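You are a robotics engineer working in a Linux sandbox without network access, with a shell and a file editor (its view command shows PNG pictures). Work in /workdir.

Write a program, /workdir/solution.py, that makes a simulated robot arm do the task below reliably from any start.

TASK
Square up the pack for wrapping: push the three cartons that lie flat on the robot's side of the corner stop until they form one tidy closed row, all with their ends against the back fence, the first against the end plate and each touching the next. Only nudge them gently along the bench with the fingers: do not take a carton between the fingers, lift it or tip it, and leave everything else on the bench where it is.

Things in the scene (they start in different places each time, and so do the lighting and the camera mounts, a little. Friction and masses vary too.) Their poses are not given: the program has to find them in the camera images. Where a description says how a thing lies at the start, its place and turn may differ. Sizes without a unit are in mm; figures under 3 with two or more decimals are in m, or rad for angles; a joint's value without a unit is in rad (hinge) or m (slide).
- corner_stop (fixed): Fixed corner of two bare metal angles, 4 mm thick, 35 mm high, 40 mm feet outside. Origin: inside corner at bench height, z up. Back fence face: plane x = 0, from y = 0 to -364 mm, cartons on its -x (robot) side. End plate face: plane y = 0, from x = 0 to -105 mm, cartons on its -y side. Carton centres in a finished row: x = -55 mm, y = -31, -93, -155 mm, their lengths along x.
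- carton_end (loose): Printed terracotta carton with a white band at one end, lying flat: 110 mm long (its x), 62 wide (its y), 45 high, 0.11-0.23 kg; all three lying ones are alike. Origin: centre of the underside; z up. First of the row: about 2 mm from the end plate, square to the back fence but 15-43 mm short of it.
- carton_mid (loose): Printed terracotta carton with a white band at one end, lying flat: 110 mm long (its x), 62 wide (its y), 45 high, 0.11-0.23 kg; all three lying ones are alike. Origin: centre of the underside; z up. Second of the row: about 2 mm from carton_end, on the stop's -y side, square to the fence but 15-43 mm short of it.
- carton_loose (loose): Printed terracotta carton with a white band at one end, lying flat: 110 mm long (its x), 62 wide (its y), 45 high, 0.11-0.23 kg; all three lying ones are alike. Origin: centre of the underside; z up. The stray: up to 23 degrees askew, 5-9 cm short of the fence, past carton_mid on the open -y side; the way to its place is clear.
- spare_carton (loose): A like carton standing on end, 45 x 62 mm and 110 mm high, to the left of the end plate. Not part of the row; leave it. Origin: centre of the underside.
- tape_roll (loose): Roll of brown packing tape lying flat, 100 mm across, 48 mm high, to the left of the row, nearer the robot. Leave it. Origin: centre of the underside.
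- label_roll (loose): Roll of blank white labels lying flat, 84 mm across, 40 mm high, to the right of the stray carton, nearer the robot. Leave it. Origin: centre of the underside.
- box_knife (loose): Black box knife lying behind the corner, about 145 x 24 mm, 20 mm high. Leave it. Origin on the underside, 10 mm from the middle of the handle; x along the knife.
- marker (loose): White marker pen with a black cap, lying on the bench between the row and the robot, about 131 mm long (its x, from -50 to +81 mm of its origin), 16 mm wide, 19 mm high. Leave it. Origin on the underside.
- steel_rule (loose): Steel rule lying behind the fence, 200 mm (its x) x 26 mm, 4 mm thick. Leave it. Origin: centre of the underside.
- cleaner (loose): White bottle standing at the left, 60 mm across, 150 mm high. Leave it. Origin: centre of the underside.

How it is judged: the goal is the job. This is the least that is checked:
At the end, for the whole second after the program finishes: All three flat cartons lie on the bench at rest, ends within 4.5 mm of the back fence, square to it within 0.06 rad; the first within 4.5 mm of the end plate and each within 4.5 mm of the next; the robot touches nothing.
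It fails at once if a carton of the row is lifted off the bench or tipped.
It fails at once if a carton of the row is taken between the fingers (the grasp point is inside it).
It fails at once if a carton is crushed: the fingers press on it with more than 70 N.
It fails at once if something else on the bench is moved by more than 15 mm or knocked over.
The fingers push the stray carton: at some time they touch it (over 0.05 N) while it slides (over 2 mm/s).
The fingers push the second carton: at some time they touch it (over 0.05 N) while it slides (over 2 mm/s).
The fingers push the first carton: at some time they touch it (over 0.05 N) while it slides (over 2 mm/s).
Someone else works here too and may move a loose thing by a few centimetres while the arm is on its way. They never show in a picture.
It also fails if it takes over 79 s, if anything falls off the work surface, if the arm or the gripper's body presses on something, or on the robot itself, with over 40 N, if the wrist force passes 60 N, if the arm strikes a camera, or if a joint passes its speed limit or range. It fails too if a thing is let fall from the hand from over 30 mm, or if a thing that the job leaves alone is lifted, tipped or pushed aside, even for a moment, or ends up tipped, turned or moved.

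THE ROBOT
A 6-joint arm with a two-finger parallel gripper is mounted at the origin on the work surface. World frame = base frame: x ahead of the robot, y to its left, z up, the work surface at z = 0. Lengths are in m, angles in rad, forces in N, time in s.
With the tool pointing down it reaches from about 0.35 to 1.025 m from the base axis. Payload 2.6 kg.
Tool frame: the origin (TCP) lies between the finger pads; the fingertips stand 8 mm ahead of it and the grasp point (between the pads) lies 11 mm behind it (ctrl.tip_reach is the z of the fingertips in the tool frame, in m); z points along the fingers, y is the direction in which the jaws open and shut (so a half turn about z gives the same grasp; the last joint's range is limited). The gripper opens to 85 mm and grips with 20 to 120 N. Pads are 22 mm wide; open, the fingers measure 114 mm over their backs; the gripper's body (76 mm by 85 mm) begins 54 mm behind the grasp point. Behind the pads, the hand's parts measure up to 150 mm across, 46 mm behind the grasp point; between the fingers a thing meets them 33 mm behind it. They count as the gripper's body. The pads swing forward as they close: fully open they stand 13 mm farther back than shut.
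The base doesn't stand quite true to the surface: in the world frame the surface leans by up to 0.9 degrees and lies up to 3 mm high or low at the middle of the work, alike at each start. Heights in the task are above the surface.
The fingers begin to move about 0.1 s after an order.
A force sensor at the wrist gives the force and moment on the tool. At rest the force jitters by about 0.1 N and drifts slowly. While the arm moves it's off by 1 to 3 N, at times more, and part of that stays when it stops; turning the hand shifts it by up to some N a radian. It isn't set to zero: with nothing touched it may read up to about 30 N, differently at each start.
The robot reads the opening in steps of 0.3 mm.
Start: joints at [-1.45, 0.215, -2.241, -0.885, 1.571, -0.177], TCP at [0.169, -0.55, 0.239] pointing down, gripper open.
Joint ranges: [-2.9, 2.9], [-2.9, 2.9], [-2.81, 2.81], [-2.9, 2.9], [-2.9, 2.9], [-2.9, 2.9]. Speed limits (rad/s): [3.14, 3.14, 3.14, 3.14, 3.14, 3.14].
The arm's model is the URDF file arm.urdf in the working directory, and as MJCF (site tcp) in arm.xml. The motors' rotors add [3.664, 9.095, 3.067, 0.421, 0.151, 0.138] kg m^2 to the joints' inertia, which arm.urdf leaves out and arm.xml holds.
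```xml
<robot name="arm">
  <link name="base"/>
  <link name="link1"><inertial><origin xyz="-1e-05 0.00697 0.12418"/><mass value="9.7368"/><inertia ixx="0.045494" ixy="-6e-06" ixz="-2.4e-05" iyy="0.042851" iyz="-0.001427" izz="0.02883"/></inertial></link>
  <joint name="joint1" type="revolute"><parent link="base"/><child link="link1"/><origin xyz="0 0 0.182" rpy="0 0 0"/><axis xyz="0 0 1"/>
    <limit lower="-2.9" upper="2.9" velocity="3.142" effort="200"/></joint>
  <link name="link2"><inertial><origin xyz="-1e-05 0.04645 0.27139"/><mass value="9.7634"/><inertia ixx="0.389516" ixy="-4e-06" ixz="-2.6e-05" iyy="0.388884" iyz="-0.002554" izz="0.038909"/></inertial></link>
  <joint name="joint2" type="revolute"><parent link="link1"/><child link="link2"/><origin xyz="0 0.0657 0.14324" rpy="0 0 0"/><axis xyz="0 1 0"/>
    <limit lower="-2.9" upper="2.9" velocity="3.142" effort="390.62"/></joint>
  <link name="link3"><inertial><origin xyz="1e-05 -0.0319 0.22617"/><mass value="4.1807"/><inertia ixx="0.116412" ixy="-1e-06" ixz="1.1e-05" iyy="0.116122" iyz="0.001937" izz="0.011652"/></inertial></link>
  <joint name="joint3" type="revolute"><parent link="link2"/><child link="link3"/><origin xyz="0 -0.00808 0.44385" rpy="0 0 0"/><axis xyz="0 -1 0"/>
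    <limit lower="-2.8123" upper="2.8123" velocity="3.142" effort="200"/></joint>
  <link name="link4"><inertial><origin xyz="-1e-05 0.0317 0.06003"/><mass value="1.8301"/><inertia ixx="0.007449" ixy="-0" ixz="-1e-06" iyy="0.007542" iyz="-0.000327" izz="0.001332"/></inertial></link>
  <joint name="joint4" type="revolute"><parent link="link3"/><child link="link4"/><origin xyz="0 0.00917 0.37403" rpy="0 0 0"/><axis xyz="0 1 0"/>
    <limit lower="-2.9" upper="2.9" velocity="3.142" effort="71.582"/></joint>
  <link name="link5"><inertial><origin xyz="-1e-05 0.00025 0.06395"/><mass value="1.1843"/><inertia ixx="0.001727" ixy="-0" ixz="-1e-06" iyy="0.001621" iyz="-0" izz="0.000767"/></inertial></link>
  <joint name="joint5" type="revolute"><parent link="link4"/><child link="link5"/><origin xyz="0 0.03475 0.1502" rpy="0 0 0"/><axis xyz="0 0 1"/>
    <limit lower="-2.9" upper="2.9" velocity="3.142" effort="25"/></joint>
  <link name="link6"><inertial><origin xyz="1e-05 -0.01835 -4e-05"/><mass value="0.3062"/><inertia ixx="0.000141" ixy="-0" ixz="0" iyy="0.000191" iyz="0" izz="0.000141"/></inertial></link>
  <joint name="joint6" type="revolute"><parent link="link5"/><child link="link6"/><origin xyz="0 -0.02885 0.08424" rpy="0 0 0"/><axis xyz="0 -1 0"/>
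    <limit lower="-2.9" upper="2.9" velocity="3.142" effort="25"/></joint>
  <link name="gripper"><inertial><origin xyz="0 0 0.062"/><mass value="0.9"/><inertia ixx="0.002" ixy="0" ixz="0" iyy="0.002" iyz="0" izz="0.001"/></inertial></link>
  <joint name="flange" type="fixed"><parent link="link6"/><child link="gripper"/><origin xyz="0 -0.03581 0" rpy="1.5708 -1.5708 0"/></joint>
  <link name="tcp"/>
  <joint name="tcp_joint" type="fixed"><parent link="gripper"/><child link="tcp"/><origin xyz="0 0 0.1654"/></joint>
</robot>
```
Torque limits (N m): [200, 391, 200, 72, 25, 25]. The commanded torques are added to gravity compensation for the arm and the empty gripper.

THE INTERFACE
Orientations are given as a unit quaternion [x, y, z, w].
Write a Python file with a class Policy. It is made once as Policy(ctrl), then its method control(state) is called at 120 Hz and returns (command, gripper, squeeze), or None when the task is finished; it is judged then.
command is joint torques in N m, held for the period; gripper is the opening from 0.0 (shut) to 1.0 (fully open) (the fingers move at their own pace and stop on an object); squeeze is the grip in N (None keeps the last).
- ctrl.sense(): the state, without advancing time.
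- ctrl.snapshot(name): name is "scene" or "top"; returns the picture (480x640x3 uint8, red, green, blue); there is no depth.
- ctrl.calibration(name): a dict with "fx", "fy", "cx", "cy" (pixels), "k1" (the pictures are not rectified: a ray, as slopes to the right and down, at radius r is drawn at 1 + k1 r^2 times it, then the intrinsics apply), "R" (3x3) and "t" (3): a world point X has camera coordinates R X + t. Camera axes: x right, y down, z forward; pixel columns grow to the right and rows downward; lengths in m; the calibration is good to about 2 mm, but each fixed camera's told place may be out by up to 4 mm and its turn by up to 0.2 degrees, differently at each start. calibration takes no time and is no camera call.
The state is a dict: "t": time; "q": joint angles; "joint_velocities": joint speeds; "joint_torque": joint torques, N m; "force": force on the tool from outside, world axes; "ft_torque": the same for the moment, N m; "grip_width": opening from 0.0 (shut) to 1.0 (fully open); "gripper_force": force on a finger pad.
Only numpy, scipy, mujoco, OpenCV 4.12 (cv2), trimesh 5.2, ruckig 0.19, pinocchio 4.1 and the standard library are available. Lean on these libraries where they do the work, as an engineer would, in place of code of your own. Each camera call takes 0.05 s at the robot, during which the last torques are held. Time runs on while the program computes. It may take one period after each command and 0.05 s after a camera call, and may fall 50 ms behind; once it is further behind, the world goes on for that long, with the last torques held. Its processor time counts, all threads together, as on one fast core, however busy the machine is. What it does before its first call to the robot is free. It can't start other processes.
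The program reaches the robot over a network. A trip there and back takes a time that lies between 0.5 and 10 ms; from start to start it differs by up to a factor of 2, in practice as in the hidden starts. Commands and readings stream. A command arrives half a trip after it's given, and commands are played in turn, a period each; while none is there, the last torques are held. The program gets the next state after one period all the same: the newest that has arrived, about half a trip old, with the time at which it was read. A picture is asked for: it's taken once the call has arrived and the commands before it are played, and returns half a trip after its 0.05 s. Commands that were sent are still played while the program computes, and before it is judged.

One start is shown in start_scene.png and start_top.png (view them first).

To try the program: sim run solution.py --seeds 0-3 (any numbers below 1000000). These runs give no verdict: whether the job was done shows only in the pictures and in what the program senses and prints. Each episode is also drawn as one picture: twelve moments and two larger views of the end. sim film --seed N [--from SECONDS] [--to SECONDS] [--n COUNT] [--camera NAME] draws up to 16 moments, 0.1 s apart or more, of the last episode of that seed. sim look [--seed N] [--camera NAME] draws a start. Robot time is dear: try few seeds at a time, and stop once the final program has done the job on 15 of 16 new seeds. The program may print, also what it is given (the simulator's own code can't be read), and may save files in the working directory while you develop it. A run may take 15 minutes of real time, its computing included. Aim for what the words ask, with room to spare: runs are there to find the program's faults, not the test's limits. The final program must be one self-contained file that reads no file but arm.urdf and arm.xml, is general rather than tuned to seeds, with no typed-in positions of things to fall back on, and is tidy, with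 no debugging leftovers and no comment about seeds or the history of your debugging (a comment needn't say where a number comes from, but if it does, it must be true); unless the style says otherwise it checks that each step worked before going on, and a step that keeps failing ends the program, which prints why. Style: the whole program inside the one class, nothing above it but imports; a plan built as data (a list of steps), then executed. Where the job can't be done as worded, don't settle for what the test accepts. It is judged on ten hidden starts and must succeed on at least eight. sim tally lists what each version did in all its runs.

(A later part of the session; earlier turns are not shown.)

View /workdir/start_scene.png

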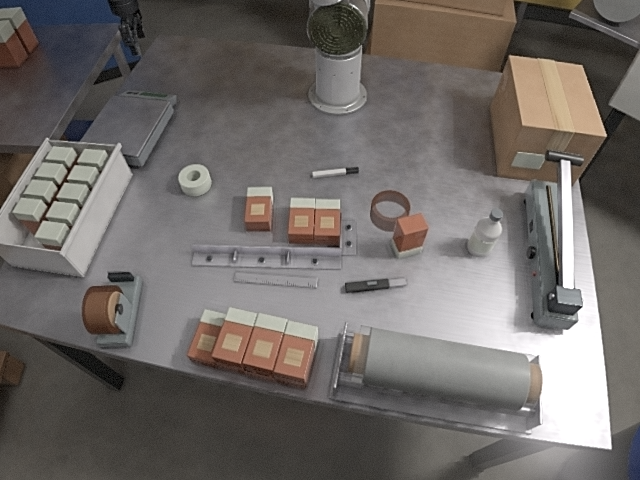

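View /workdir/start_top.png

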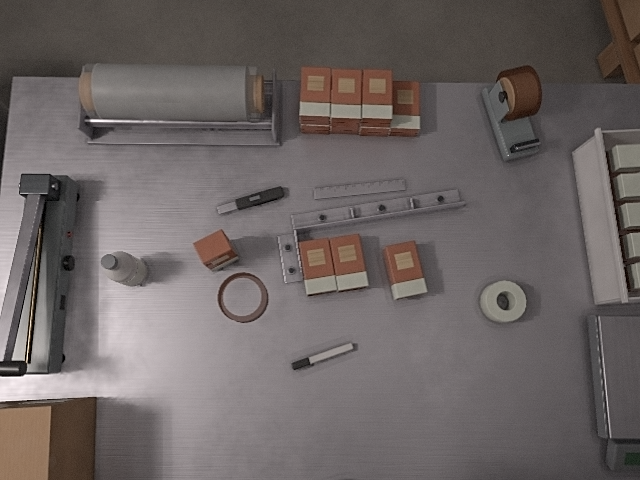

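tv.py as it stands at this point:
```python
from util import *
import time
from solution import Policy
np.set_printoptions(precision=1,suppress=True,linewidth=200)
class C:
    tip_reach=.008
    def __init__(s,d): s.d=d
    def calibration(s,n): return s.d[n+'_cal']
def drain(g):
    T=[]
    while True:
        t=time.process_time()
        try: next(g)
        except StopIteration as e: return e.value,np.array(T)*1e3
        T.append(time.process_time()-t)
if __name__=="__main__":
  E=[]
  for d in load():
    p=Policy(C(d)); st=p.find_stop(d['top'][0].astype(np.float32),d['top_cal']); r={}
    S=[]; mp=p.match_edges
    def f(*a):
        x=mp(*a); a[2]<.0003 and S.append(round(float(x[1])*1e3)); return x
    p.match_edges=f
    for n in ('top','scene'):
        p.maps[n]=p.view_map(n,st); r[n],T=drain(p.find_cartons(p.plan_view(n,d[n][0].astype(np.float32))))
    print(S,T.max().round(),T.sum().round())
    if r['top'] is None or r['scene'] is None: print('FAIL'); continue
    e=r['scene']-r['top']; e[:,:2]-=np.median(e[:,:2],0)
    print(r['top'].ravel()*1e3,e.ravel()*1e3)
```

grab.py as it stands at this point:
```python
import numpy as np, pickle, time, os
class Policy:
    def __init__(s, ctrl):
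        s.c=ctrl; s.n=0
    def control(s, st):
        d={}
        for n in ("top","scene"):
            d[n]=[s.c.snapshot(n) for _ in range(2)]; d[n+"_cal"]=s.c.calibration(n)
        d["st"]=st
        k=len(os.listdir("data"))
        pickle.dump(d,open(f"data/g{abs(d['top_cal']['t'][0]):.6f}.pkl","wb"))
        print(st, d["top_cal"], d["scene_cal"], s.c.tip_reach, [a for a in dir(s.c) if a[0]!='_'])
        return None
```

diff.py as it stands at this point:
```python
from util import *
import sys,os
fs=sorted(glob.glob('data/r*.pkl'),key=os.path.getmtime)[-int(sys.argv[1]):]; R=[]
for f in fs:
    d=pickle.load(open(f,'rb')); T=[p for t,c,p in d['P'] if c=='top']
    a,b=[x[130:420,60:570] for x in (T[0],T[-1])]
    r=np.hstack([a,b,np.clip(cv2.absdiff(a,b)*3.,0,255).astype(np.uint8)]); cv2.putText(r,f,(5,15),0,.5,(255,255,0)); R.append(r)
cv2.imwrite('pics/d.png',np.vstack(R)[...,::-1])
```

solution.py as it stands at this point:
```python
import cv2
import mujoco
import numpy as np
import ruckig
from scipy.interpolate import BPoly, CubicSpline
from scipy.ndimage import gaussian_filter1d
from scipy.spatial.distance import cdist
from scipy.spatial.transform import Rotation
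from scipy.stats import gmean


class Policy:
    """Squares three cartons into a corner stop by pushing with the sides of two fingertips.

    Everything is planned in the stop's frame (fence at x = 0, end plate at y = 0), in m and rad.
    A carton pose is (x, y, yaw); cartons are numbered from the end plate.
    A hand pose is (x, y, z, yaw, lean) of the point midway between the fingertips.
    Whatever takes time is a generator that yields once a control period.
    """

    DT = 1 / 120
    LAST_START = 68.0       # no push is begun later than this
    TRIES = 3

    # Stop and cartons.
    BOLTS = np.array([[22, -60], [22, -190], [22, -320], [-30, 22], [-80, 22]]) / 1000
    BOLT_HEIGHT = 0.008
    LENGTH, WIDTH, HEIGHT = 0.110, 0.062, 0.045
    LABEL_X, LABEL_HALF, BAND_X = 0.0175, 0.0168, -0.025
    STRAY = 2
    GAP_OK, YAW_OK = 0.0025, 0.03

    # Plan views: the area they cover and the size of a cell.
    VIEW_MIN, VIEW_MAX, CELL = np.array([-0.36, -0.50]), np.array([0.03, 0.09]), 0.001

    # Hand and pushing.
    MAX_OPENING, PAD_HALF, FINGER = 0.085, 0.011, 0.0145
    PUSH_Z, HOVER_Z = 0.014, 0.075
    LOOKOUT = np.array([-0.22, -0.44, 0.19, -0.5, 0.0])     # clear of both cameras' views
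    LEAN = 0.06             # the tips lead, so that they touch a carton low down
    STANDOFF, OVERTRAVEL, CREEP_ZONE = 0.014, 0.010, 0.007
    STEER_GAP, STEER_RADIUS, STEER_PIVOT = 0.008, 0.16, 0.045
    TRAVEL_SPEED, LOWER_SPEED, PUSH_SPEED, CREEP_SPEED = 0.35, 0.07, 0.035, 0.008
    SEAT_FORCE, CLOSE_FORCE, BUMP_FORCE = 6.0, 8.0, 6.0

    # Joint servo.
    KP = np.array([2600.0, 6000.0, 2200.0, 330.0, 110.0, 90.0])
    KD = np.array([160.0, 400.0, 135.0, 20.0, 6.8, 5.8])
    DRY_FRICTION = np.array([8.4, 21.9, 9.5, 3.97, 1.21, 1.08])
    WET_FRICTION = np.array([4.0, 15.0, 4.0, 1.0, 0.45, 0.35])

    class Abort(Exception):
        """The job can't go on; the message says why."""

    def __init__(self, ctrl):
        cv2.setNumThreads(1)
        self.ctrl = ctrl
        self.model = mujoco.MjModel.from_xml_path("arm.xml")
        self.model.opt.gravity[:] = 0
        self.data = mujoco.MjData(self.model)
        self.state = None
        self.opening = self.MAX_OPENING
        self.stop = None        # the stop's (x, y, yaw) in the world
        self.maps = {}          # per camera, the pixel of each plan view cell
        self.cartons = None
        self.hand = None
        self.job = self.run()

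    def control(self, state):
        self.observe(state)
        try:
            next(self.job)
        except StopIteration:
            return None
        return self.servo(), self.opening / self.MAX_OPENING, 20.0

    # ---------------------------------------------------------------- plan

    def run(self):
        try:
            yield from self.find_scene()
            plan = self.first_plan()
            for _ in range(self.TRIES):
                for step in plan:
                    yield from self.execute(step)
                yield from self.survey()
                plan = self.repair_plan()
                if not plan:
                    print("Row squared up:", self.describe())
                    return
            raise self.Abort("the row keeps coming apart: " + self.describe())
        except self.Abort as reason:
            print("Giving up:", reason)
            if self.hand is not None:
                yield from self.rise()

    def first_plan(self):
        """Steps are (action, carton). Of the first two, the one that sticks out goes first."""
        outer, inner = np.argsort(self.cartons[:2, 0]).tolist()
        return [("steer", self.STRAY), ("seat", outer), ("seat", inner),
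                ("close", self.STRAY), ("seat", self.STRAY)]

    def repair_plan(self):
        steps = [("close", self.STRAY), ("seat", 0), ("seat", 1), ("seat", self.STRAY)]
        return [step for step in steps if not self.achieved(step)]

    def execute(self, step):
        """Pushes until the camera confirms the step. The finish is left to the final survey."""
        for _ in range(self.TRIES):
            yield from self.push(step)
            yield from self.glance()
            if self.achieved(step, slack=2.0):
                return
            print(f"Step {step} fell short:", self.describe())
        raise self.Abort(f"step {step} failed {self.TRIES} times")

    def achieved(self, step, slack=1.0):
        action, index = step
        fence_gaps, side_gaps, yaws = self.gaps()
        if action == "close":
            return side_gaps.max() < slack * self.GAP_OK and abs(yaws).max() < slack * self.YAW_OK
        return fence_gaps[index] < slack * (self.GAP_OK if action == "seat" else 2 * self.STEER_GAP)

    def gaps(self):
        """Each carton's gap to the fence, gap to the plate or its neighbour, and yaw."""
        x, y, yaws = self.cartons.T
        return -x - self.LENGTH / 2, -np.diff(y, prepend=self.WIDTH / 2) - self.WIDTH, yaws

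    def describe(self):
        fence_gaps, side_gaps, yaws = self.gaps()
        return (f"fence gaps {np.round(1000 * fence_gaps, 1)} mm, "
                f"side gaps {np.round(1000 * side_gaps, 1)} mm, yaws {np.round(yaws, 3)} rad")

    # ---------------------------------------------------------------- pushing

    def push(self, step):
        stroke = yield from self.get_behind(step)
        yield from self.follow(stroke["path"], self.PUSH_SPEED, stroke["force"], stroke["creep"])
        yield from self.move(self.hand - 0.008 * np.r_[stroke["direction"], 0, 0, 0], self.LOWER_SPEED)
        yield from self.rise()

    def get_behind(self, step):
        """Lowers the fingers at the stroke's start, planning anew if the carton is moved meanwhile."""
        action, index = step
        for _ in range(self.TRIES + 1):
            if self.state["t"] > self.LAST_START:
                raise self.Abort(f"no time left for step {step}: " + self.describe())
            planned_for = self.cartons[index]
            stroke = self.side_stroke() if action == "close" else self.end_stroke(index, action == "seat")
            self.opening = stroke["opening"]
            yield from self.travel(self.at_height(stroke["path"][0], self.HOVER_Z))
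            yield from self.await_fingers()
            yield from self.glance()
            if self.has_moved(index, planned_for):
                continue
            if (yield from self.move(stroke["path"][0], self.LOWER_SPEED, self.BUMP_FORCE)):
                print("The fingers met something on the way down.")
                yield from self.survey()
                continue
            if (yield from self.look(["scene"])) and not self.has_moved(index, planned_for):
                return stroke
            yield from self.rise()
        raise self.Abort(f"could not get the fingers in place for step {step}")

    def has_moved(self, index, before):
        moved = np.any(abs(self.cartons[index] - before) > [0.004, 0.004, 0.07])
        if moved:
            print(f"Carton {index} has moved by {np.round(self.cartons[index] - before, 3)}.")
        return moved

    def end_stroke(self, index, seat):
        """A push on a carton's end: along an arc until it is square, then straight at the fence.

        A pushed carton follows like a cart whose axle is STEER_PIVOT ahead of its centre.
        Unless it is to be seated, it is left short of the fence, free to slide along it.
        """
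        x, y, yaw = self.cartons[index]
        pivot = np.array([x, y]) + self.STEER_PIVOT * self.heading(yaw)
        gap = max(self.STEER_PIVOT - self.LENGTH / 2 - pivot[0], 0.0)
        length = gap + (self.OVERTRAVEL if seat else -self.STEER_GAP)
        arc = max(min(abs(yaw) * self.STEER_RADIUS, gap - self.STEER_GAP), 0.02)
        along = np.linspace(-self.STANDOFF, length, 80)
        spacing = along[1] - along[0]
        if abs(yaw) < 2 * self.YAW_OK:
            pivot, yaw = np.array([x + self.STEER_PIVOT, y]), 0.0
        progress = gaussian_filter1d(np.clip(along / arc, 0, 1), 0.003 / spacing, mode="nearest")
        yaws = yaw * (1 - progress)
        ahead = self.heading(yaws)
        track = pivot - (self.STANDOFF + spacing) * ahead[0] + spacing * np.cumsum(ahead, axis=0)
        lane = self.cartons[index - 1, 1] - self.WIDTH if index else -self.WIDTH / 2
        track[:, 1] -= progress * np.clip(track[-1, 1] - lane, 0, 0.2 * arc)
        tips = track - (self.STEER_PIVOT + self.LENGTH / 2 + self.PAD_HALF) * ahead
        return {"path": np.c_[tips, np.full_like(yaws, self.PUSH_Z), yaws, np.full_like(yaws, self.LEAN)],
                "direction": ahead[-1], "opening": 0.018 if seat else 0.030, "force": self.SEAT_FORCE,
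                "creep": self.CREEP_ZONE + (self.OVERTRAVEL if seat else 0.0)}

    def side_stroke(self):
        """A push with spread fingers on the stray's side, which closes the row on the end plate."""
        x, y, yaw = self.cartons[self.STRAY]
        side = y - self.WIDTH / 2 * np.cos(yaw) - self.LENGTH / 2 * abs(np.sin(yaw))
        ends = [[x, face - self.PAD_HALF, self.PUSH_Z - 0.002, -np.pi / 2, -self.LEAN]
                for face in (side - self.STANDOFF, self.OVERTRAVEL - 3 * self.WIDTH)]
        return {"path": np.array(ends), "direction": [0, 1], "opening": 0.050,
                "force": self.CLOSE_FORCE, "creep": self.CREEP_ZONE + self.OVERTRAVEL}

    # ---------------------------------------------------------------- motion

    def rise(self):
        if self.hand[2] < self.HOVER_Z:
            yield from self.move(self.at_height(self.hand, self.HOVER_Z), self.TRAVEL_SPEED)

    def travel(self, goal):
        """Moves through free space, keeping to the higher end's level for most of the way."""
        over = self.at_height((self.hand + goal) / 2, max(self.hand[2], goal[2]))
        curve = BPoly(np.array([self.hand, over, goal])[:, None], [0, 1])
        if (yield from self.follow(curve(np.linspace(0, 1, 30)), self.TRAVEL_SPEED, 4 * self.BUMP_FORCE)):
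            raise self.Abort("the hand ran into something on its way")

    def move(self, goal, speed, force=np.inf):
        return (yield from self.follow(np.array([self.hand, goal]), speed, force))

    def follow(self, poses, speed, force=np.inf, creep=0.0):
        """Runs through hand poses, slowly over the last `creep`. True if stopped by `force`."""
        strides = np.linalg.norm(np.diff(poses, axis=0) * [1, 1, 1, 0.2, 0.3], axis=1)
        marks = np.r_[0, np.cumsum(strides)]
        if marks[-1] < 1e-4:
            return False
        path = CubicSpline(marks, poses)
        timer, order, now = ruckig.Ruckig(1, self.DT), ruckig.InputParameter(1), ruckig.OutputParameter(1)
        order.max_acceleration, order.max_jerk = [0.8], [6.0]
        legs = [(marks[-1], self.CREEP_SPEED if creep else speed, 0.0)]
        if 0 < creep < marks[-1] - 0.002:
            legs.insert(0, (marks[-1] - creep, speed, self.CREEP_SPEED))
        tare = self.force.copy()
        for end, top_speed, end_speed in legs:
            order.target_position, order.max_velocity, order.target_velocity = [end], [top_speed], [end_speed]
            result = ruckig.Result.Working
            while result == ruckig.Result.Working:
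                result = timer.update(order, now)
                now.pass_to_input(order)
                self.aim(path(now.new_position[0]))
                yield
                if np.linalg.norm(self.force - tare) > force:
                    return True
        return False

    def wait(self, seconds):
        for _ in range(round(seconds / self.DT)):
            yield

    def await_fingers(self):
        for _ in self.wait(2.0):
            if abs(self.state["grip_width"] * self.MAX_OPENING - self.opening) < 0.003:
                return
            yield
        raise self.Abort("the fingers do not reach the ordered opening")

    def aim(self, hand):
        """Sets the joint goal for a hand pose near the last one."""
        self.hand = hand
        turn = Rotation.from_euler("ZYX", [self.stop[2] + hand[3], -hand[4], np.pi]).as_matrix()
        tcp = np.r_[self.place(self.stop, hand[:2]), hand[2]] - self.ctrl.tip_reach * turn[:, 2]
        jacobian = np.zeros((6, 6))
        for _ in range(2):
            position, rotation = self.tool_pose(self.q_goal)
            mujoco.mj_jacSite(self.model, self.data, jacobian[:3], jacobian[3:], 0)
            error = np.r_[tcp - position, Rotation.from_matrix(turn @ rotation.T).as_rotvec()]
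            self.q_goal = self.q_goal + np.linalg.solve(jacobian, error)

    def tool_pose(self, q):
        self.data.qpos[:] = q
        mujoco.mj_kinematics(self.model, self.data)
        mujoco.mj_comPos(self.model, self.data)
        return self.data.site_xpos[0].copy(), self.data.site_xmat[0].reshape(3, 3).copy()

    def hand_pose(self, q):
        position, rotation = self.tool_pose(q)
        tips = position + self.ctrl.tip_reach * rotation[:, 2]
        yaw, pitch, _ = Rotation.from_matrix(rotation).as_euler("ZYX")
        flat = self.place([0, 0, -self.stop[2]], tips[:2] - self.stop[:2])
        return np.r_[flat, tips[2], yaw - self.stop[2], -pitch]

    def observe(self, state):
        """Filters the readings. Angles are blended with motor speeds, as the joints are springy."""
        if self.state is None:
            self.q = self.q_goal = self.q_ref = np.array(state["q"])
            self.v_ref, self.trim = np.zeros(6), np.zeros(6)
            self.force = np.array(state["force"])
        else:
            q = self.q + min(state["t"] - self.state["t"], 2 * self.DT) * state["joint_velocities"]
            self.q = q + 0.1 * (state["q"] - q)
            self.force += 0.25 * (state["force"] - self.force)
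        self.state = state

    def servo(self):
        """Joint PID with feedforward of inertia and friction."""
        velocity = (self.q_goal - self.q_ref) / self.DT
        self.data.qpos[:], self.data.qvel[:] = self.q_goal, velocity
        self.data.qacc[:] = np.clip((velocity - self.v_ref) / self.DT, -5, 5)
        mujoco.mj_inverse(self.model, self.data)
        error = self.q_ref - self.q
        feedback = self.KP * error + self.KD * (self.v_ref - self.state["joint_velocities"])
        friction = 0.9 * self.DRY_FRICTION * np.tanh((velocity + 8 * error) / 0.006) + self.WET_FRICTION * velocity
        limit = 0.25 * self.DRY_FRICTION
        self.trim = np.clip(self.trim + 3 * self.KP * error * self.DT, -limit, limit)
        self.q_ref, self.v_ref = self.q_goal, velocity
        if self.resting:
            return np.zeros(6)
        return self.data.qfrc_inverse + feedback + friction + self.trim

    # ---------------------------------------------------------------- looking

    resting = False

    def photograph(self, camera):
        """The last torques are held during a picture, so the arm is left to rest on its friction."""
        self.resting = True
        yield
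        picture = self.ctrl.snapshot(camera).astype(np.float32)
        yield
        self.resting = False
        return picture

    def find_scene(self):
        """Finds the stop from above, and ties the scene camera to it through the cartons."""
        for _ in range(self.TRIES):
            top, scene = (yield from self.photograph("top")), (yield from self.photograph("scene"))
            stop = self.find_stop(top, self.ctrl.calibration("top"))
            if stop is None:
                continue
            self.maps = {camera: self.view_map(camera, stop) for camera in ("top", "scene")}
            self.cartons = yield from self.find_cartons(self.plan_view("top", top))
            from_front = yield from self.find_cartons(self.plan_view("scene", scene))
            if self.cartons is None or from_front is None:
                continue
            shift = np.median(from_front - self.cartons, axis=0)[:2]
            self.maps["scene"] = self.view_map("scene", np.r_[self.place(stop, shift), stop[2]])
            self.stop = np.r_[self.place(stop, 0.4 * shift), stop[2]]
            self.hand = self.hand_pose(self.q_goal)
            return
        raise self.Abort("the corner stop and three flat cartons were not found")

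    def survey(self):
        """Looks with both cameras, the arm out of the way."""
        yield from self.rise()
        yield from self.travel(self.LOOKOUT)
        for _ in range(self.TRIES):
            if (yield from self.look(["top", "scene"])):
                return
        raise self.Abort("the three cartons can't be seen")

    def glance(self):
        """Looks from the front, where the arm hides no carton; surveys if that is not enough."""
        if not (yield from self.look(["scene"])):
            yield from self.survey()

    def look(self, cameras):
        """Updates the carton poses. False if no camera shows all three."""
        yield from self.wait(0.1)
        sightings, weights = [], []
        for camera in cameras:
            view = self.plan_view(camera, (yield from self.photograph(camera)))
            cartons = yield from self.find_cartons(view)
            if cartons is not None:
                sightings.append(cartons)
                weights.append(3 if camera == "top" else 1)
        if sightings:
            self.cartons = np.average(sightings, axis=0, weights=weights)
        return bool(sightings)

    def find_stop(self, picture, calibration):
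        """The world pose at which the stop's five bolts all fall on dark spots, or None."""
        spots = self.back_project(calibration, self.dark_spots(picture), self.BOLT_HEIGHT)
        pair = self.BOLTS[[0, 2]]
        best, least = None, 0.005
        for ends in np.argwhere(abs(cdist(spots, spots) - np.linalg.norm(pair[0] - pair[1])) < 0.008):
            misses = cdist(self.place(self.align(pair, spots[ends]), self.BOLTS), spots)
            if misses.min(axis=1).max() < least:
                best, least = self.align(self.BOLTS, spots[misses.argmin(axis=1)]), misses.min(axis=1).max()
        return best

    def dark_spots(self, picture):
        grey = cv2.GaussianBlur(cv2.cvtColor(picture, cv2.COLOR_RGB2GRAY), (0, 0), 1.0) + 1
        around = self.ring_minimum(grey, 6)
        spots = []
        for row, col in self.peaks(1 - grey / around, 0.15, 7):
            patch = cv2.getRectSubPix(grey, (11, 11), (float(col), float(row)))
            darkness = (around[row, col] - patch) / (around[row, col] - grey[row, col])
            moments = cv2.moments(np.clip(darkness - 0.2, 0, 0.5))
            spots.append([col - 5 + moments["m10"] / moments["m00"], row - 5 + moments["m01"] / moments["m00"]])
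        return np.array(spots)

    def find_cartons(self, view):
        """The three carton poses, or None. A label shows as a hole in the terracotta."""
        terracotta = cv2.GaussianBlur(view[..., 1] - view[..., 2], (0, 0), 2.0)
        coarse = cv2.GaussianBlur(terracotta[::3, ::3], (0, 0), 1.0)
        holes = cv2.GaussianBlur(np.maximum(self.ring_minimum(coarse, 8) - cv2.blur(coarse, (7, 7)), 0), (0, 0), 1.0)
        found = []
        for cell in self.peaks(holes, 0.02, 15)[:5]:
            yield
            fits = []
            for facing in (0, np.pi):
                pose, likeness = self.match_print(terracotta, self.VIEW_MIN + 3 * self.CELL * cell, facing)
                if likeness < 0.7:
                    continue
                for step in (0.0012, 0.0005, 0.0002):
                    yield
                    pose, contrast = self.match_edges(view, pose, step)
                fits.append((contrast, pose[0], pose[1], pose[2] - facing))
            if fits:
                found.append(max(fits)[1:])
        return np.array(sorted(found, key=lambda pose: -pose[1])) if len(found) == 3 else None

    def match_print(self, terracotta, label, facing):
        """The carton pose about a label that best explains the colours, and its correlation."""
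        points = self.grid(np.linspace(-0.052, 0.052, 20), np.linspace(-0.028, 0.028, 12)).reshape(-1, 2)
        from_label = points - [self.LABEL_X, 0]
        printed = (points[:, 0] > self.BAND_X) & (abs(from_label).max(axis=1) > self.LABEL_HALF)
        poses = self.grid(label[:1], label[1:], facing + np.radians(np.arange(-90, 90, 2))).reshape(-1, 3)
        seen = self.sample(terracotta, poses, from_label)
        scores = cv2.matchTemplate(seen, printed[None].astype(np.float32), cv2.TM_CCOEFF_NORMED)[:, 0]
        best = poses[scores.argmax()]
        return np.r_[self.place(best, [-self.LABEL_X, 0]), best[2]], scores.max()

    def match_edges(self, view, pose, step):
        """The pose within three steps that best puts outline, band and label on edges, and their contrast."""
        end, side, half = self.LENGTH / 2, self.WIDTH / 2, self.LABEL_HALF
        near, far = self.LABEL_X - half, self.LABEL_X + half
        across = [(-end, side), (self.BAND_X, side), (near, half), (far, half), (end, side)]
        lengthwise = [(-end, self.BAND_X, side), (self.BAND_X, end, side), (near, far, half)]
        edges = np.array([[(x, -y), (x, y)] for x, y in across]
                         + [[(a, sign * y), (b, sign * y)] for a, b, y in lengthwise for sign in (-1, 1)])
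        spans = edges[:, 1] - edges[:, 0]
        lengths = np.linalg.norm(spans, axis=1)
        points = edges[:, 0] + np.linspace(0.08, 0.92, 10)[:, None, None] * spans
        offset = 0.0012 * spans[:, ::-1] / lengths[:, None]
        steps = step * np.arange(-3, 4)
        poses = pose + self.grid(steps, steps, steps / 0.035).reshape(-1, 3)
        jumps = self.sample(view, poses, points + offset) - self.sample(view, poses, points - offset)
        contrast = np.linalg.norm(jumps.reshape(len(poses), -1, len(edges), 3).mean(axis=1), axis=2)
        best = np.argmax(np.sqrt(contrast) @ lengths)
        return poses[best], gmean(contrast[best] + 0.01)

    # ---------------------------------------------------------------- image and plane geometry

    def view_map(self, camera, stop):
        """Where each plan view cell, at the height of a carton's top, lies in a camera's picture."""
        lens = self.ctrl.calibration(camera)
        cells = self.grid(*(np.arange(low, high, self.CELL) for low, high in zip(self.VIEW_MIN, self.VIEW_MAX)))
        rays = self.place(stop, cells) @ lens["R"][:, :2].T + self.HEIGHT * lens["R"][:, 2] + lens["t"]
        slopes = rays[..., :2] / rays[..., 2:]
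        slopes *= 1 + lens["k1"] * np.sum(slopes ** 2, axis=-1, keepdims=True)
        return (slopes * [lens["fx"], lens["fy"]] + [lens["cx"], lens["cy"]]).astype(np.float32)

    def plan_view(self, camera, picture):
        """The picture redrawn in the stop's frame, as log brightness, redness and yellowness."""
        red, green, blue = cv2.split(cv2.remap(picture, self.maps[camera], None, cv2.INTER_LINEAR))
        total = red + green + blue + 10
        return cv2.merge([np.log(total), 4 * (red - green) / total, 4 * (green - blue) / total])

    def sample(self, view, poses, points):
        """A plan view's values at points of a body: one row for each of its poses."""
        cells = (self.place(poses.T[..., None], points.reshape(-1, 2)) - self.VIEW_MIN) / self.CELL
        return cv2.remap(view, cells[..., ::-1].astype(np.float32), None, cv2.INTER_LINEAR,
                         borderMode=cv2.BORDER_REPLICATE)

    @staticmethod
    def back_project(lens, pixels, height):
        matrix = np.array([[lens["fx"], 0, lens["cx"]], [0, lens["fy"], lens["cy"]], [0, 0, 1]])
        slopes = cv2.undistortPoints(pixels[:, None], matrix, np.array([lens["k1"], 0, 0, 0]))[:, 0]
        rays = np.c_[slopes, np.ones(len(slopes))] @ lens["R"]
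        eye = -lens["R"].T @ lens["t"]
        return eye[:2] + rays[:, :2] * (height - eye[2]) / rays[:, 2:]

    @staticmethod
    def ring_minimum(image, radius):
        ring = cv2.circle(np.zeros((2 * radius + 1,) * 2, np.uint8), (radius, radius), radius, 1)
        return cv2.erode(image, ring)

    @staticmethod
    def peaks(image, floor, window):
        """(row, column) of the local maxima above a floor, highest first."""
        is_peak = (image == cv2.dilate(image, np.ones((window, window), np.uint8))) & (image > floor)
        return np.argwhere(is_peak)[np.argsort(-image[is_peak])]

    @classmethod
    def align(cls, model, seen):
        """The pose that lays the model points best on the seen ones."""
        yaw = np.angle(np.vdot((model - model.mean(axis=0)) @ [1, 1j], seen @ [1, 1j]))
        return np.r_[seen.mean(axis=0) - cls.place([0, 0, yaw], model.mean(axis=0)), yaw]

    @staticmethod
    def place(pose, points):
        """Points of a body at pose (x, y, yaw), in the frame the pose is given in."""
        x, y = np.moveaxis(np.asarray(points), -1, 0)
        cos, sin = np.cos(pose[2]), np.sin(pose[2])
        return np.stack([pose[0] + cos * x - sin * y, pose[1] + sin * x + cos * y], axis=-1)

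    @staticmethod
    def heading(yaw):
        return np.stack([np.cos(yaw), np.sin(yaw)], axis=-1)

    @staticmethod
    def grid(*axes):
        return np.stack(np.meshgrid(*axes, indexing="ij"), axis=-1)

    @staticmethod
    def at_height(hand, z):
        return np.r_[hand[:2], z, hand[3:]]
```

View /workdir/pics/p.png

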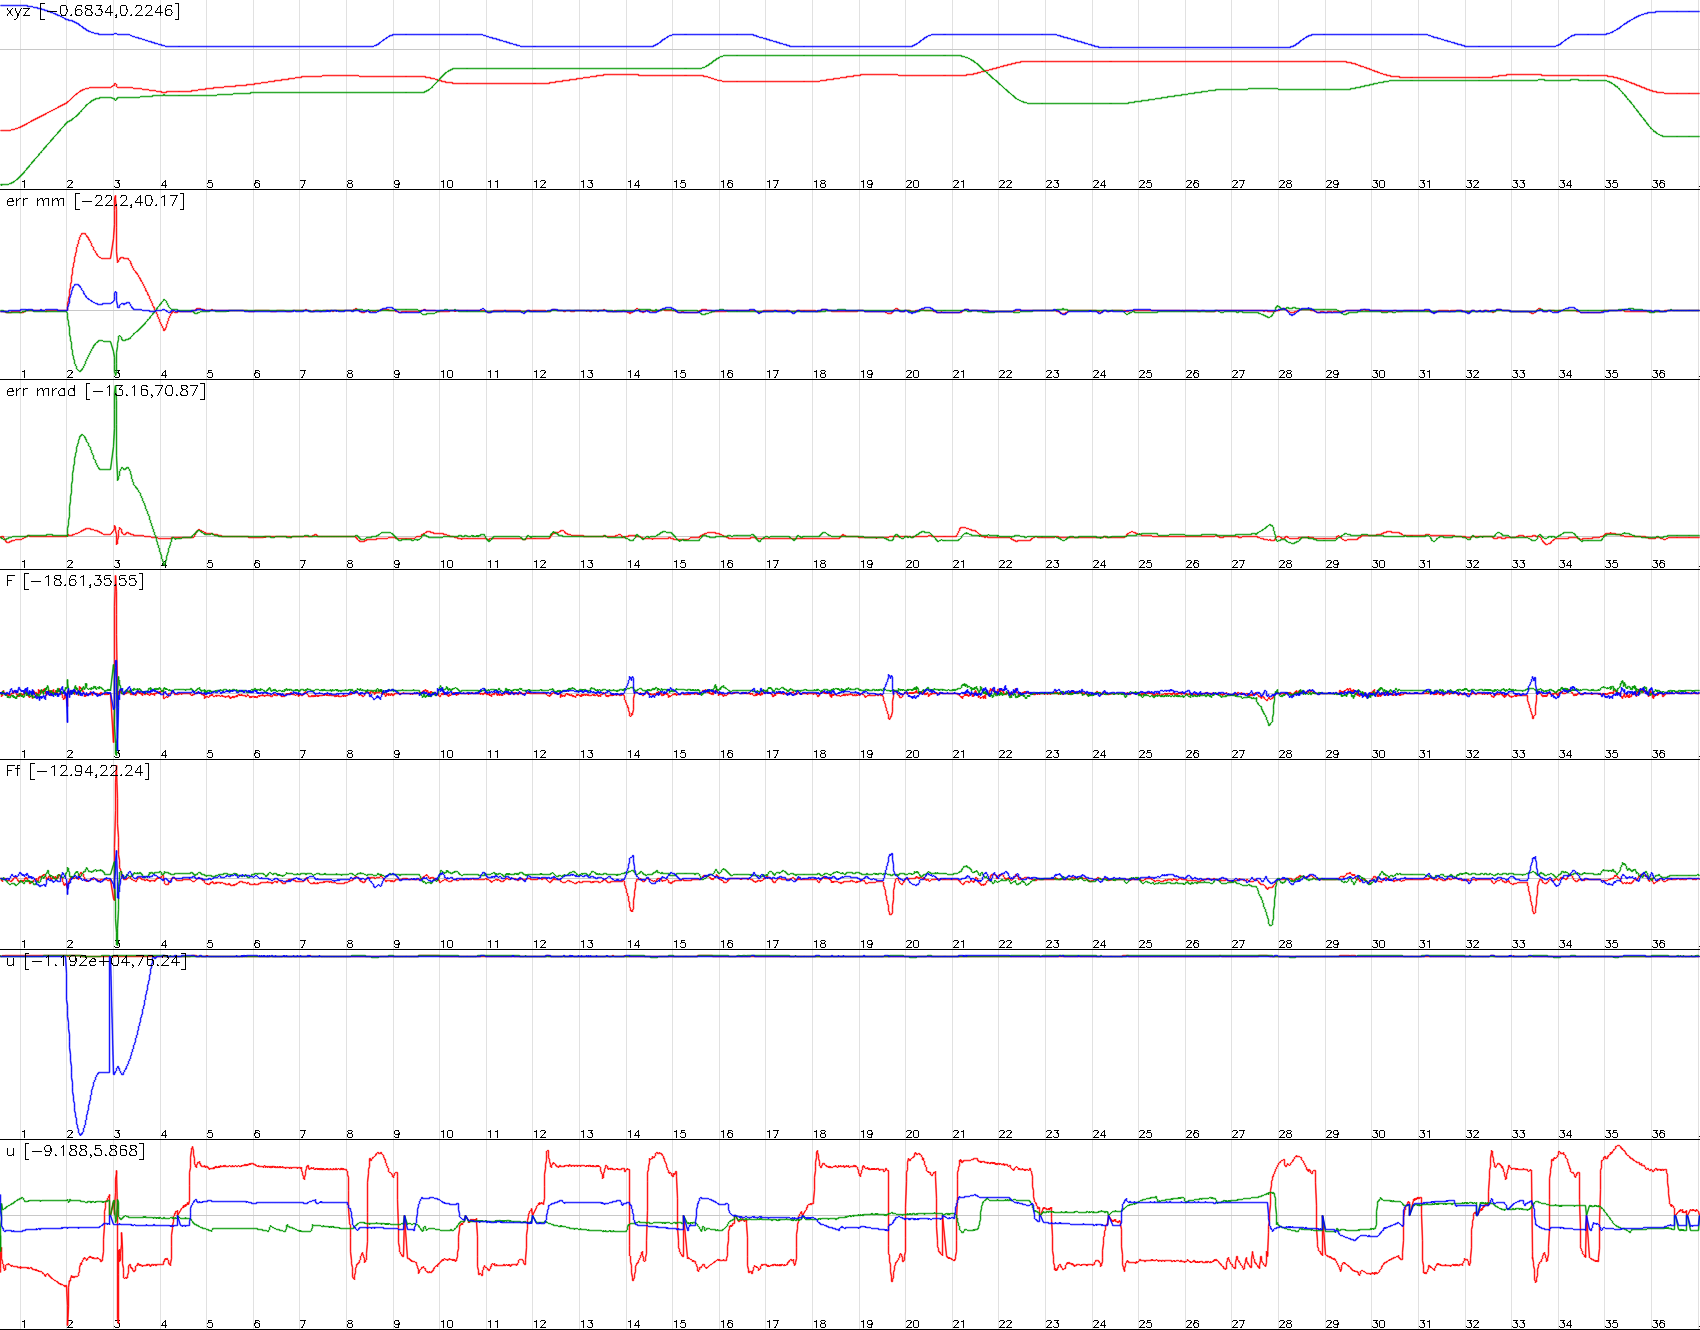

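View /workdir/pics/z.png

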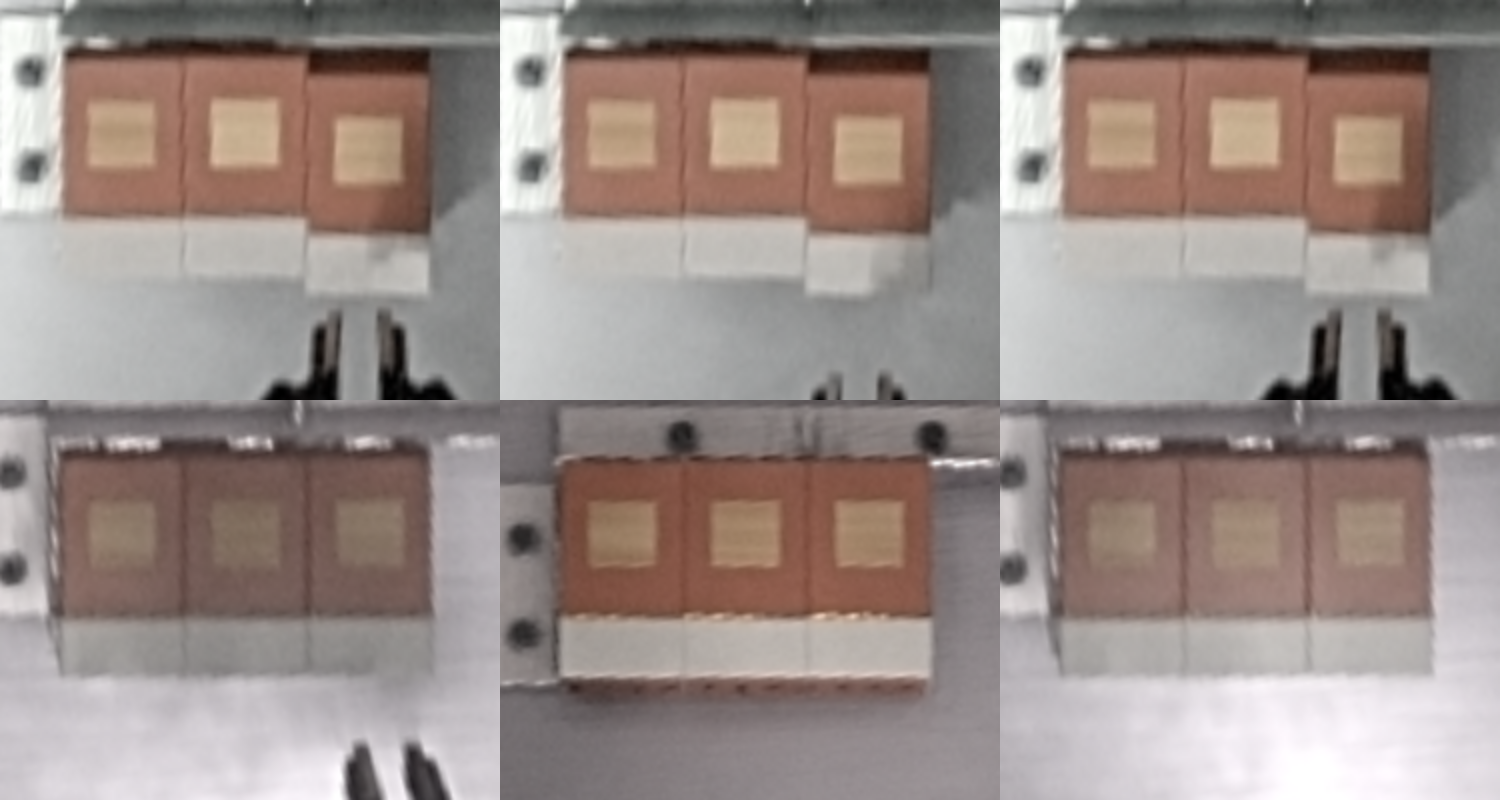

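```bash
cd /workdir; python - <<'E'
s=open('solution.py').read()
def rep(a,b):
    global s
    assert s.count(a)==1,(s.count(a),a); s=s.replace(a,b)
def block(a,b,new):
    global s
    i=s.index(a); j=s.index(b,i); s=s[:i]+new+s[j:]
rep("import cv2\n","from contextlib import suppress\n\nimport cv2\n")
rep("    # Stop and cartons.","    # Stop, cartons and label roll.")
rep("    STRAY = 2\n","    ROLL_RADIUS = 0.042\n    STRAY = 2\n")
rep("np.array([0.03, 0.09])","np.array([0.03, 0.04])")
block("    PUSH_Z, HOVER_Z","    LOOKOUT",'''    SIDE_PUSH_Z, HOVER_Z = 0.012, 0.075
    END_PUSH_Z = 0.025      # above the marker, below the top of the fence
    HAND_LENGTH = 0.238     # from the fingertips to the wrist centre
    MIN_REACH = 0.415       # the wrist centre stays this far from the base axis, for the elbow's sake
    ROLL_CLEARANCE = 0.010
''')
rep("        self.model.opt.gravity[:] = 0\n","        self.model.opt.disableflags = mujoco.mjtDisableBit.mjDSBL_GRAVITY | mujoco.mjtDisableBit.mjDSBL_CONSTRAINT\n")
rep('''        self.cartons = None
        self.hand = None
''','''        self.cartons = None
        self.facing = None      # per carton, 0 if its band is at the robot's end, else 1
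        self.roll = None        # the label roll's (x, y), once seen
        self.hand = None
        self.resting = False
''')
rep("    resting = False\n\n","")
rep('''            if self.hand is not None:
                yield from self.rise()''','''            if self.hand is not None:
                with suppress(self.Abort):
                    yield from self.rise()''')
block("    def get_behind","    def has_moved",'''    def get_behind(self, step):
        """Lowers the fingers at the stroke's start, planning anew if things are moved meanwhile."""
        index = step[1]
        for _ in range(self.TRIES + 1):
            if self.state["t"] > self.LAST_START:
                raise self.Abort(f"no time left for step {step}: " + self.describe())
            planned_for, stroke = self.cartons[index], self.choose_stroke(step)
            needed_room = min(self.room(stroke), self.ROLL_CLEARANCE) - 0.003
            self.opening = stroke["opening"]
            yield from self.travel(self.at_height(stroke["path"][0], self.HOVER_Z))
            yield from self.await_fingers()
            yield from self.glance()
            if self.hand[2] > self.HOVER_Z + 0.01:      # the glance became a survey
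                yield from self.travel(self.at_height(stroke["path"][0], self.HOVER_Z))
            if self.has_moved(index, planned_for):
                continue
            if self.room(stroke) < max(needed_room, 0.0):
                print("The label roll is in the fingers' way.")
                continue
            if (yield from self.move(stroke["path"][0], self.LOWER_SPEED, self.BUMP_FORCE)):
                print("The fingers met something on the way down.")
                yield from self.survey()
                continue
            yield from self.look(["scene"])
            if not self.has_moved(index, planned_for):
                return stroke
            yield from self.rise()
        raise self.Abort(f"could not get the fingers in place for step {step}")

    def choose_stroke(self, step):
        """The stroke with the widest finger stance that passes the label roll, else the roomiest."""
        action, index = step
        if action == "close":
            strokes = [self.side_stroke(opening) for opening in (0.050, 0.025)]
        else:
            stances = [(0.018, 0.0)] if action == "seat" else [(0.030, 0.0), (0.018, 0.005), (0.008, 0.008)]
            strokes = [self.end_stroke(index, action == "seat", *stance) for stance in stances]
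        return max(strokes, key=lambda stroke: min(self.room(stroke), self.ROLL_CLEARANCE))

    def room(self, stroke):
        """The least distance between the fingers and the label roll during a stroke."""
        if self.roll is None:
            return np.inf
        path = stroke["path"]
        from_hand = self.place([0, 0, -path[:, 3]], self.roll - path[:, :2])
        outside = np.maximum(abs(from_hand) - [self.PAD_HALF, stroke["opening"] / 2 + self.FINGER], 0)
        return np.linalg.norm(outside, axis=1).min() - self.ROLL_RADIUS

''')
rep("def end_stroke(self, index, seat):","def end_stroke(self, index, seat, opening, sideways):")
block("        tips = track - (","    # ---------------------------------------------------------------- motion",'''        contact = self.place([*track.T, yaws], [-self.STEER_PIVOT - self.LENGTH / 2, sideways])
        return {"path": self.poses_behind(contact, yaws), "direction": ahead[-1], "opening": opening,
                "force": self.SEAT_FORCE, "creep": self.CREEP_ZONE + (self.OVERTRAVEL if seat else 0.0)}

    def poses_behind(self, contact, yaws):
        """Hand poses that touch a carton's end at the contact points.

        Near the base the hand leans over the carton, pivoting on its top edge, to keep MIN_REACH.
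        """
        ahead = self.heading(yaws)
        upright = self.place(self.stop, contact - self.PAD_HALF * ahead)
        forward, aside = self.place([0, 0, -yaws - self.stop[2]], upright).T
        spare = forward - np.sqrt(np.maximum(self.MIN_REACH ** 2 - aside ** 2, 0))
        up_the_pad = np.where(spare < 0, self.HEIGHT - self.END_PUSH_Z, 0.0)
        lean = np.arcsin(np.clip(spare / (self.HAND_LENGTH - up_the_pad), -0.5, self.LEAN))
        lean = gaussian_filter1d(lean, 2, mode="nearest")
        back, z = self.place([0, self.END_PUSH_Z + up_the_pad, lean],
                             np.c_[np.full_like(lean, -self.PAD_HALF), -up_the_pad]).T
        return np.c_[contact + back[:, None] * ahead, z, yaws, lean]

    def side_stroke(self, opening):
        """A push with spread fingers on the stray's side, which closes the row on the end plate."""
        x, y, yaw = self.cartons[self.STRAY]
        side = y - self.WIDTH / 2 * np.cos(yaw) - self.LENGTH / 2 * abs(np.sin(yaw))
        path = [[x, face - self.PAD_HALF, self.SIDE_PUSH_Z, -np.pi / 2, -self.LEAN]
                for face in np.linspace(side - self.STANDOFF, self.OVERTRAVEL - 3 * self.WIDTH, 20)]
        return {"path": np.array(path), "direction": [0, 1], "opening": opening,
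                "force": self.CLOSE_FORCE, "creep": self.CREEP_ZONE + self.OVERTRAVEL}

''')
rep("self.HOVER_Z), self.TRAVEL_SPEED)","self.HOVER_Z), 2 * self.LOWER_SPEED)")
block("    def travel(","    def move(",'''    def travel(self, goal):
        """Swings round the base, keeping near the higher end's level for most of the way."""
        over = self.at_height((self.hand + goal) / 2, max(self.hand[2], goal[2]))
        poses = BPoly(np.array([self.hand, over, goal])[:, None], [0, 1])(np.linspace(0, 1, 30))
        base = self.place([0, 0, -self.stop[2]], -self.stop[:2])
        wrists = poses[:, :2] - self.HAND_LENGTH * np.sin(poses[:, 4:]) * self.heading(poses[:, 3]) - base
        reach = np.linalg.norm(wrists, axis=1, keepdims=True)
        poses[:, :2] += wrists * (np.linspace(reach[0], reach[-1], len(poses)) / reach - 1)
        if (yield from self.follow(poses, self.TRAVEL_SPEED, 4 * self.BUMP_FORCE)):
            raise self.Abort("the hand ran into something on its way")

''')
block("        self.hand = hand\n","    def tool_pose",'''        turn = Rotation.from_euler("ZYX", [self.stop[2] + hand[3], -hand[4], np.pi]).as_matrix()
        tcp = np.r_[self.place(self.stop, hand[:2]), hand[2]] - self.ctrl.tip_reach * turn[:, 2]
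        q, jacobian = self.q_goal, np.zeros((6, 6))
        for _ in range(2):
            position, rotation = self.tool_pose(q)
            mujoco.mj_jacSite(self.model, self.data, jacobian[:3], jacobian[3:], 0)
            error = np.r_[tcp - position, Rotation.from_matrix(turn @ rotation.T).as_rotvec()]
            q = q + np.linalg.solve(jacobian, error)
        if np.any(abs(q) > self.model.jnt_range[:, 1] - 0.02):
            raise self.Abort(f"hand pose {np.round(hand, 3)} is out of the joints' range")
        self.hand, self.q_goal = hand, q

''')
block('''            self.cartons = yield from self.find_cartons(self.plan_view("top"''','''            shift = np''','''            above = self.plan_view("top", top)
            fits = [(yield from self.find_cartons(above)),
                    (yield from self.find_cartons(self.plan_view("scene", scene)))]
            if any(fit is None for fit in fits):
                continue
            self.facing = np.argmax(fits[0][..., 3] * fits[1][..., 3], axis=1)
            self.cartons, from_front = (fit[range(3), self.facing, :3] for fit in fits)
            self.update_roll(above)
''')
rep('''            cartons = yield from self.find_cartons(view)
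            if cartons is not None:
                sightings.append(cartons)
''','''            self.update_roll(view)
            fits = yield from self.find_cartons(view)
            if fits is not None:
                sightings.append(fits[range(3), self.facing, :3])
''')
rep('"""Updates the carton poses. False if no camera shows all three."""','"""Updates the cartons and the label roll. False if no camera shows all three cartons."""')
rep('''    def find_cartons(self, view):
        """The three carton poses, or None. A label shows as a hole in the terracotta."""
''','''    def update_roll(self, view):
        """Notes where edges run round a circle of the label roll's size, if anywhere."""
        brightness = cv2.GaussianBlur(view[::2, ::2, 0], (0, 0), 0.8)
        slope_x, slope_y = np.gradient(brightness)
        edges = (slope_x + 1j * slope_y) ** 2 / (slope_x ** 2 + slope_y ** 2 + 0.02 ** 2)
        spokes = self.grid(*[np.arange(-24, 25)] * 2) @ [1, 1j]
        on_rim = abs(abs(spokes) - self.ROLL_RADIUS / (2 * self.CELL)) < 0.7
        rim = on_rim * np.exp(-2j * np.angle(spokes)) / on_rim.sum()
        roundness = fftconvolve(edges, rim.astype(np.complex64), mode="same").real
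        _, best, _, (col, row) = cv2.minMaxLoc(np.ascontiguousarray(roundness))
        if best > 0.45:
            self.roll = self.VIEW_MIN + 2 * self.CELL * np.array([row, col])

    def find_cartons(self, view):
        """(x, y, yaw, edge contrast) of three cartons, each fitted both ways round, or None.

        A carton's label shows as a hole in the terracotta.
        """
''')
rep("from scipy.spatial.distance","from scipy.signal import fftconvolve\nfrom scipy.spatial.distance")
block("            fits = []\n","    def match_print",'''            label = self.VIEW_MIN + 3 * self.CELL * cell
            guesses, likeness = zip(*(self.match_print(terracotta, label, facing) for facing in (0, np.pi)))
            if max(likeness) < 0.7:
                continue
            fits = []
            for pose, facing in zip(guesses, (0, np.pi)):
                for step in (0.0012, 0.0005, 0.0002):
                    yield
                    pose, contrast = self.match_edges(view, pose, step)
                fits.append([*(self.centre_on_print(view, pose) - [0, 0, facing]), contrast])
            found.append((-label[1], fits))
        return np.array([fits for _, fits in sorted(found)]) if len(found) == 3 else None

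''')
block("    def match_edges","    # ---------------------------------------------------------------- image",'''    def match_edges(self, view, pose, step):
        """The pose within three steps that best puts outline and print on edges, and their contrast."""
        steps = step * np.arange(-3, 4)
        poses = pose + self.grid(steps, steps, steps / 0.035).reshape(-1, 3)
        return self.sharpest(view, poses, self.outline_edges() + self.print_edges())

    def centre_on_print(self, view, pose):
        """Refines the position by the print alone, as the seam between two cartons blurs their outlines."""
        steps = 0.0003 * np.arange(-10, 11)
        return self.sharpest(view, pose + self.grid(steps, steps, [0]).reshape(-1, 3), self.print_edges())[0]

    def outline_edges(self):
        end, side = self.LENGTH / 2, self.WIDTH / 2
        return ([[(x, -side), (x, side)] for x in (-end, end)]
                + [[(x, y), (self.BAND_X, y)] for x in (-end, end) for y in (-side, side)])

    def print_edges(self):
        half, side = self.LABEL_HALF, self.WIDTH / 2
        near, far = self.LABEL_X - half, self.LABEL_X + half
        return ([[(x, -y), (x, y)] for x, y in ((self.BAND_X, side), (near, half), (far, half))]
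                + [[(near, y), (far, y)] for y in (-half, half)])

    def sharpest(self, view, poses, edges):
        """The pose with the most contrast across a carton's edges, and its typical contrast."""
        starts, ends = np.swapaxes(edges, 0, 1)
        spans = ends - starts
        lengths = np.linalg.norm(spans, axis=1)
        points = starts + np.linspace(0.08, 0.92, 10)[:, None, None] * spans
        offset = 0.0012 * spans[:, ::-1] / lengths[:, None]
        jumps = self.sample(view, poses, points + offset) - self.sample(view, poses, points - offset)
        contrast = np.linalg.norm(jumps.reshape(len(poses), -1, len(edges), 3).mean(axis=1), axis=2)
        best = np.argmax(np.sqrt(contrast) @ lengths)
        return poses[best], gmean(contrast[best] + 0.01)

''')
open('solution.py','w').write(s)
E
cat > tr.py <<'E'
from tv import *
# replay the logged pictures
for f in sorted(glob.glob('data/r*.pkl')):
    d=pickle.load(open(f,'rb')); c=C(d); P=list(d['P']); c.snapshot=lambda n:P.pop(0)[2]
    p=Policy(c); p.q_goal=d['L'][0,6:12]; drain(p.find_scene()); print(f,'min q3 %.3f'%d['L'][:,8].min(),p.facing,p.roll*1e3); r0=p.roll; R=[]
    while P:
        cam=P[0][1]; p.roll=None; ok,T=drain(p.look([cam])); R.append(None if p.roll is None else ((p.roll-r0)*1e3).round().astype(int).tolist())
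        if len(P)<5 or not ok: print('  ',cam,ok,np.array(p.gaps()).ravel()*1e3,T.max().round())
    print(R)
E
OMP_NUM_THREADS=1 python tr.py; sed -i '/print(st/d' grab.py; sim run grab.py --seeds 12-47 | tail -1
```

```text
data/r0.023957.pkl min q3 -2.782 [0 0 0] [-220. -386.]
   scene True [-0.5 -0.9 10.2 -0.1  0.2  0.6  0.6  0.  34.3] 8.0
   scene True [ -0.6  -0.9  10.3  -0.3   0.4   0.6 -13.7   0.   28.6] 7.0
   scene True [-0.5 -0.7 -1.4 -0.1  0.3 -0.2  0.6  5.7  0. ] 6.0
   top True [-0.2 -0.3 -0.5  0.5 -0.2 -0.3  5.7 -5.7  0. ] 7.0
   scene False [-0.2 -0.3 -0.5  0.5 -0.2 -0.3  5.7 -5.7  0. ] 7.0
[[6, 0], [6, 0], [6, 0], [6, 0], [6, 0], [6, 0], [6, 0], [6, 0], [6, 0], [170, 172], [-68, -48], [6, 2], [6, 0], [6, 0], [6, 0], [0, 0], [6, 0]]
data/r0.070021.pkl min q3 -2.737 [0 0 0] [-214. -388.]
   scene True [ -0.9  -0.9   8.2  -1.2   0.8   0.1 -20.    5.7  -2.9] 8.0
   scene True [ -0.9  -0.6   8.2  -1.2   0.5   0.1 -20.    7.    0.6] 6.0
   scene True [ -0.9  -0.8  -1.1  -0.9   0.4   0.3 -20.    0.6   0. ] 7.0
   top True [-0.5 -0.3 -0.7 -0.5 -0.5  0.1  0.   0.   8.6] 6.0
   scene True [ -0.8  -0.7  -1.   -1.2   0.7   0.3 -19.4   3.9   2.9] 7.0
[[2, 0], [4, 0], [164, 98], [4, 0], [2, 0], [4, 0], [2, 0], [2, 0], [4, 0], [2, 0], [2, 2], [4, 0], [4, 0], [4, 0], [4, 0], [-2, 2], [2, 0]]
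data/r0.071234.pkl min q3 -2.662 [0 0 0] [-202. -382.]
   scene True [-2.2 -2.1  7.3 -1.1 -0.5  0.2  0.   0.   0. ] 6.0
   scene True [-2.  -2.1  7.5 -1.  -0.6  0.5  0.6  0.  28.6] 7.0
   scene True [-2.2 -2.  -1.8 -1.1 -0.3 -0.1  0.   5.7  8.6] 8.0
   top True [-2.1 -1.8 -2.  -1.6 -0.4  0.7  0.   0.  14.3] 8.0
   scene True [-2.2 -2.  -1.8 -1.1 -0.3 -0.1  0.   5.7  2.9] 7.0
[[4, 2], [4, 2], [4, 2], [4, 2], [4, 2], [2, 2], [4, 2], [4, 2], [4, 2], [164, 348], [-94, -8], [4, 0], [4, 2], [4, 2], [4, 2], [0, 2], [4, 2]]
data/r0.091835.pkl min q3 -2.741 [0 0 0] [-198. -380.]
   scene True [-0.8 -1.1  7.3 -0.  -0.3  0.   0.  -8.6  8.6] 7.0
   scene True [-0.8 -1.1  7.4 -0.  -0.3 -0.2  0.  -8.6  0. ] 6.0
   scene True [-0.8 -1.1  7.2 -0.  -0.2 -0.1  0.  -8.6 -8.6] 6.0
   scene True [ -0.8  -1.2   7.3  -0.   -0.3  -0.2   0.   -8.6 -14.3] 7.0
   scene True [-0.8 -1.2  7.3  0.3 -0.6  0.   0.  -5.7 -8.6] 7.0
[[6, 0], [6, 0], [6, 0], [6, 0], [4, 0], [6, 0], [6, 0], [6, 0], [6, 0], [6, 0], [6, 2], [6, 0], [6, 0], [6, 0], [6, 0], [6, 0]]
data/r0.116954.pkl min q3 -2.813 [0 0 0] [-228. -370.]
   scene True [ -0.3  -0.2   4.1  -2.   -0.   -0.2 -24.5   0.   -5.7] 7.0
   scene True [ -0.3  -0.1   4.   -2.1  -0.    0.3 -24.5   0.6  20. ] 7.0
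   scene True [ -0.4  -0.1  -0.3  -2.1   0.1  -0.3 -18.8   0.    5.1] 7.0
   top True [-0.8 -0.3 -0.4 -2.1  0.3 -0.   0.   5.7  5.7] 7.0
   scene True [ -0.6  -0.1  -0.3  -2.   -0.   -0.2 -24.5   0.    5.7] 7.0
[[6, 0], [6, -2], [6, -2], [6, -2], [6, -2], [6, -2], [6, -2], [6, 0], [6, -2], None, [58, 24], [6, 0], [6, -2], [6, -2], [6, -2], [0, 0], [6, 0]]
data/r0.119034.pkl min q3 -2.778 [0 0 0] [-212. -372.]
   scene True [ -0.4  -0.5   8.6  -1.6   0.7  -0.6 -17.1  14.3   0. ] 5.0
   scene True [ -0.2  -0.5   8.7  -1.4   0.5  -0.6 -14.3  20.    0. ] 5.0
   scene True [-0.3 -0.6 -0.9 -1.2  0.   0.1  5.7  5.7  0. ] 5.0
   top True [-0.2 -0.2 -0.8 -0.9 -0.1  0.  -5.7  0.   0. ] 6.0
   scene True [ -0.3  -0.5  -1.   -1.5   0.3   0.3 -11.4   5.7   5.7] 8.0
[[6, -4], [6, -4], [4, -4], [4, -4], [4, -4], [4, -4], [4, -4], [4, -4], [4, -4], [6, -6], [4, -4], [4, -4], [6, -4], [4, -4], [6, -4], [0, 0], [4, -4]]
36 run
```

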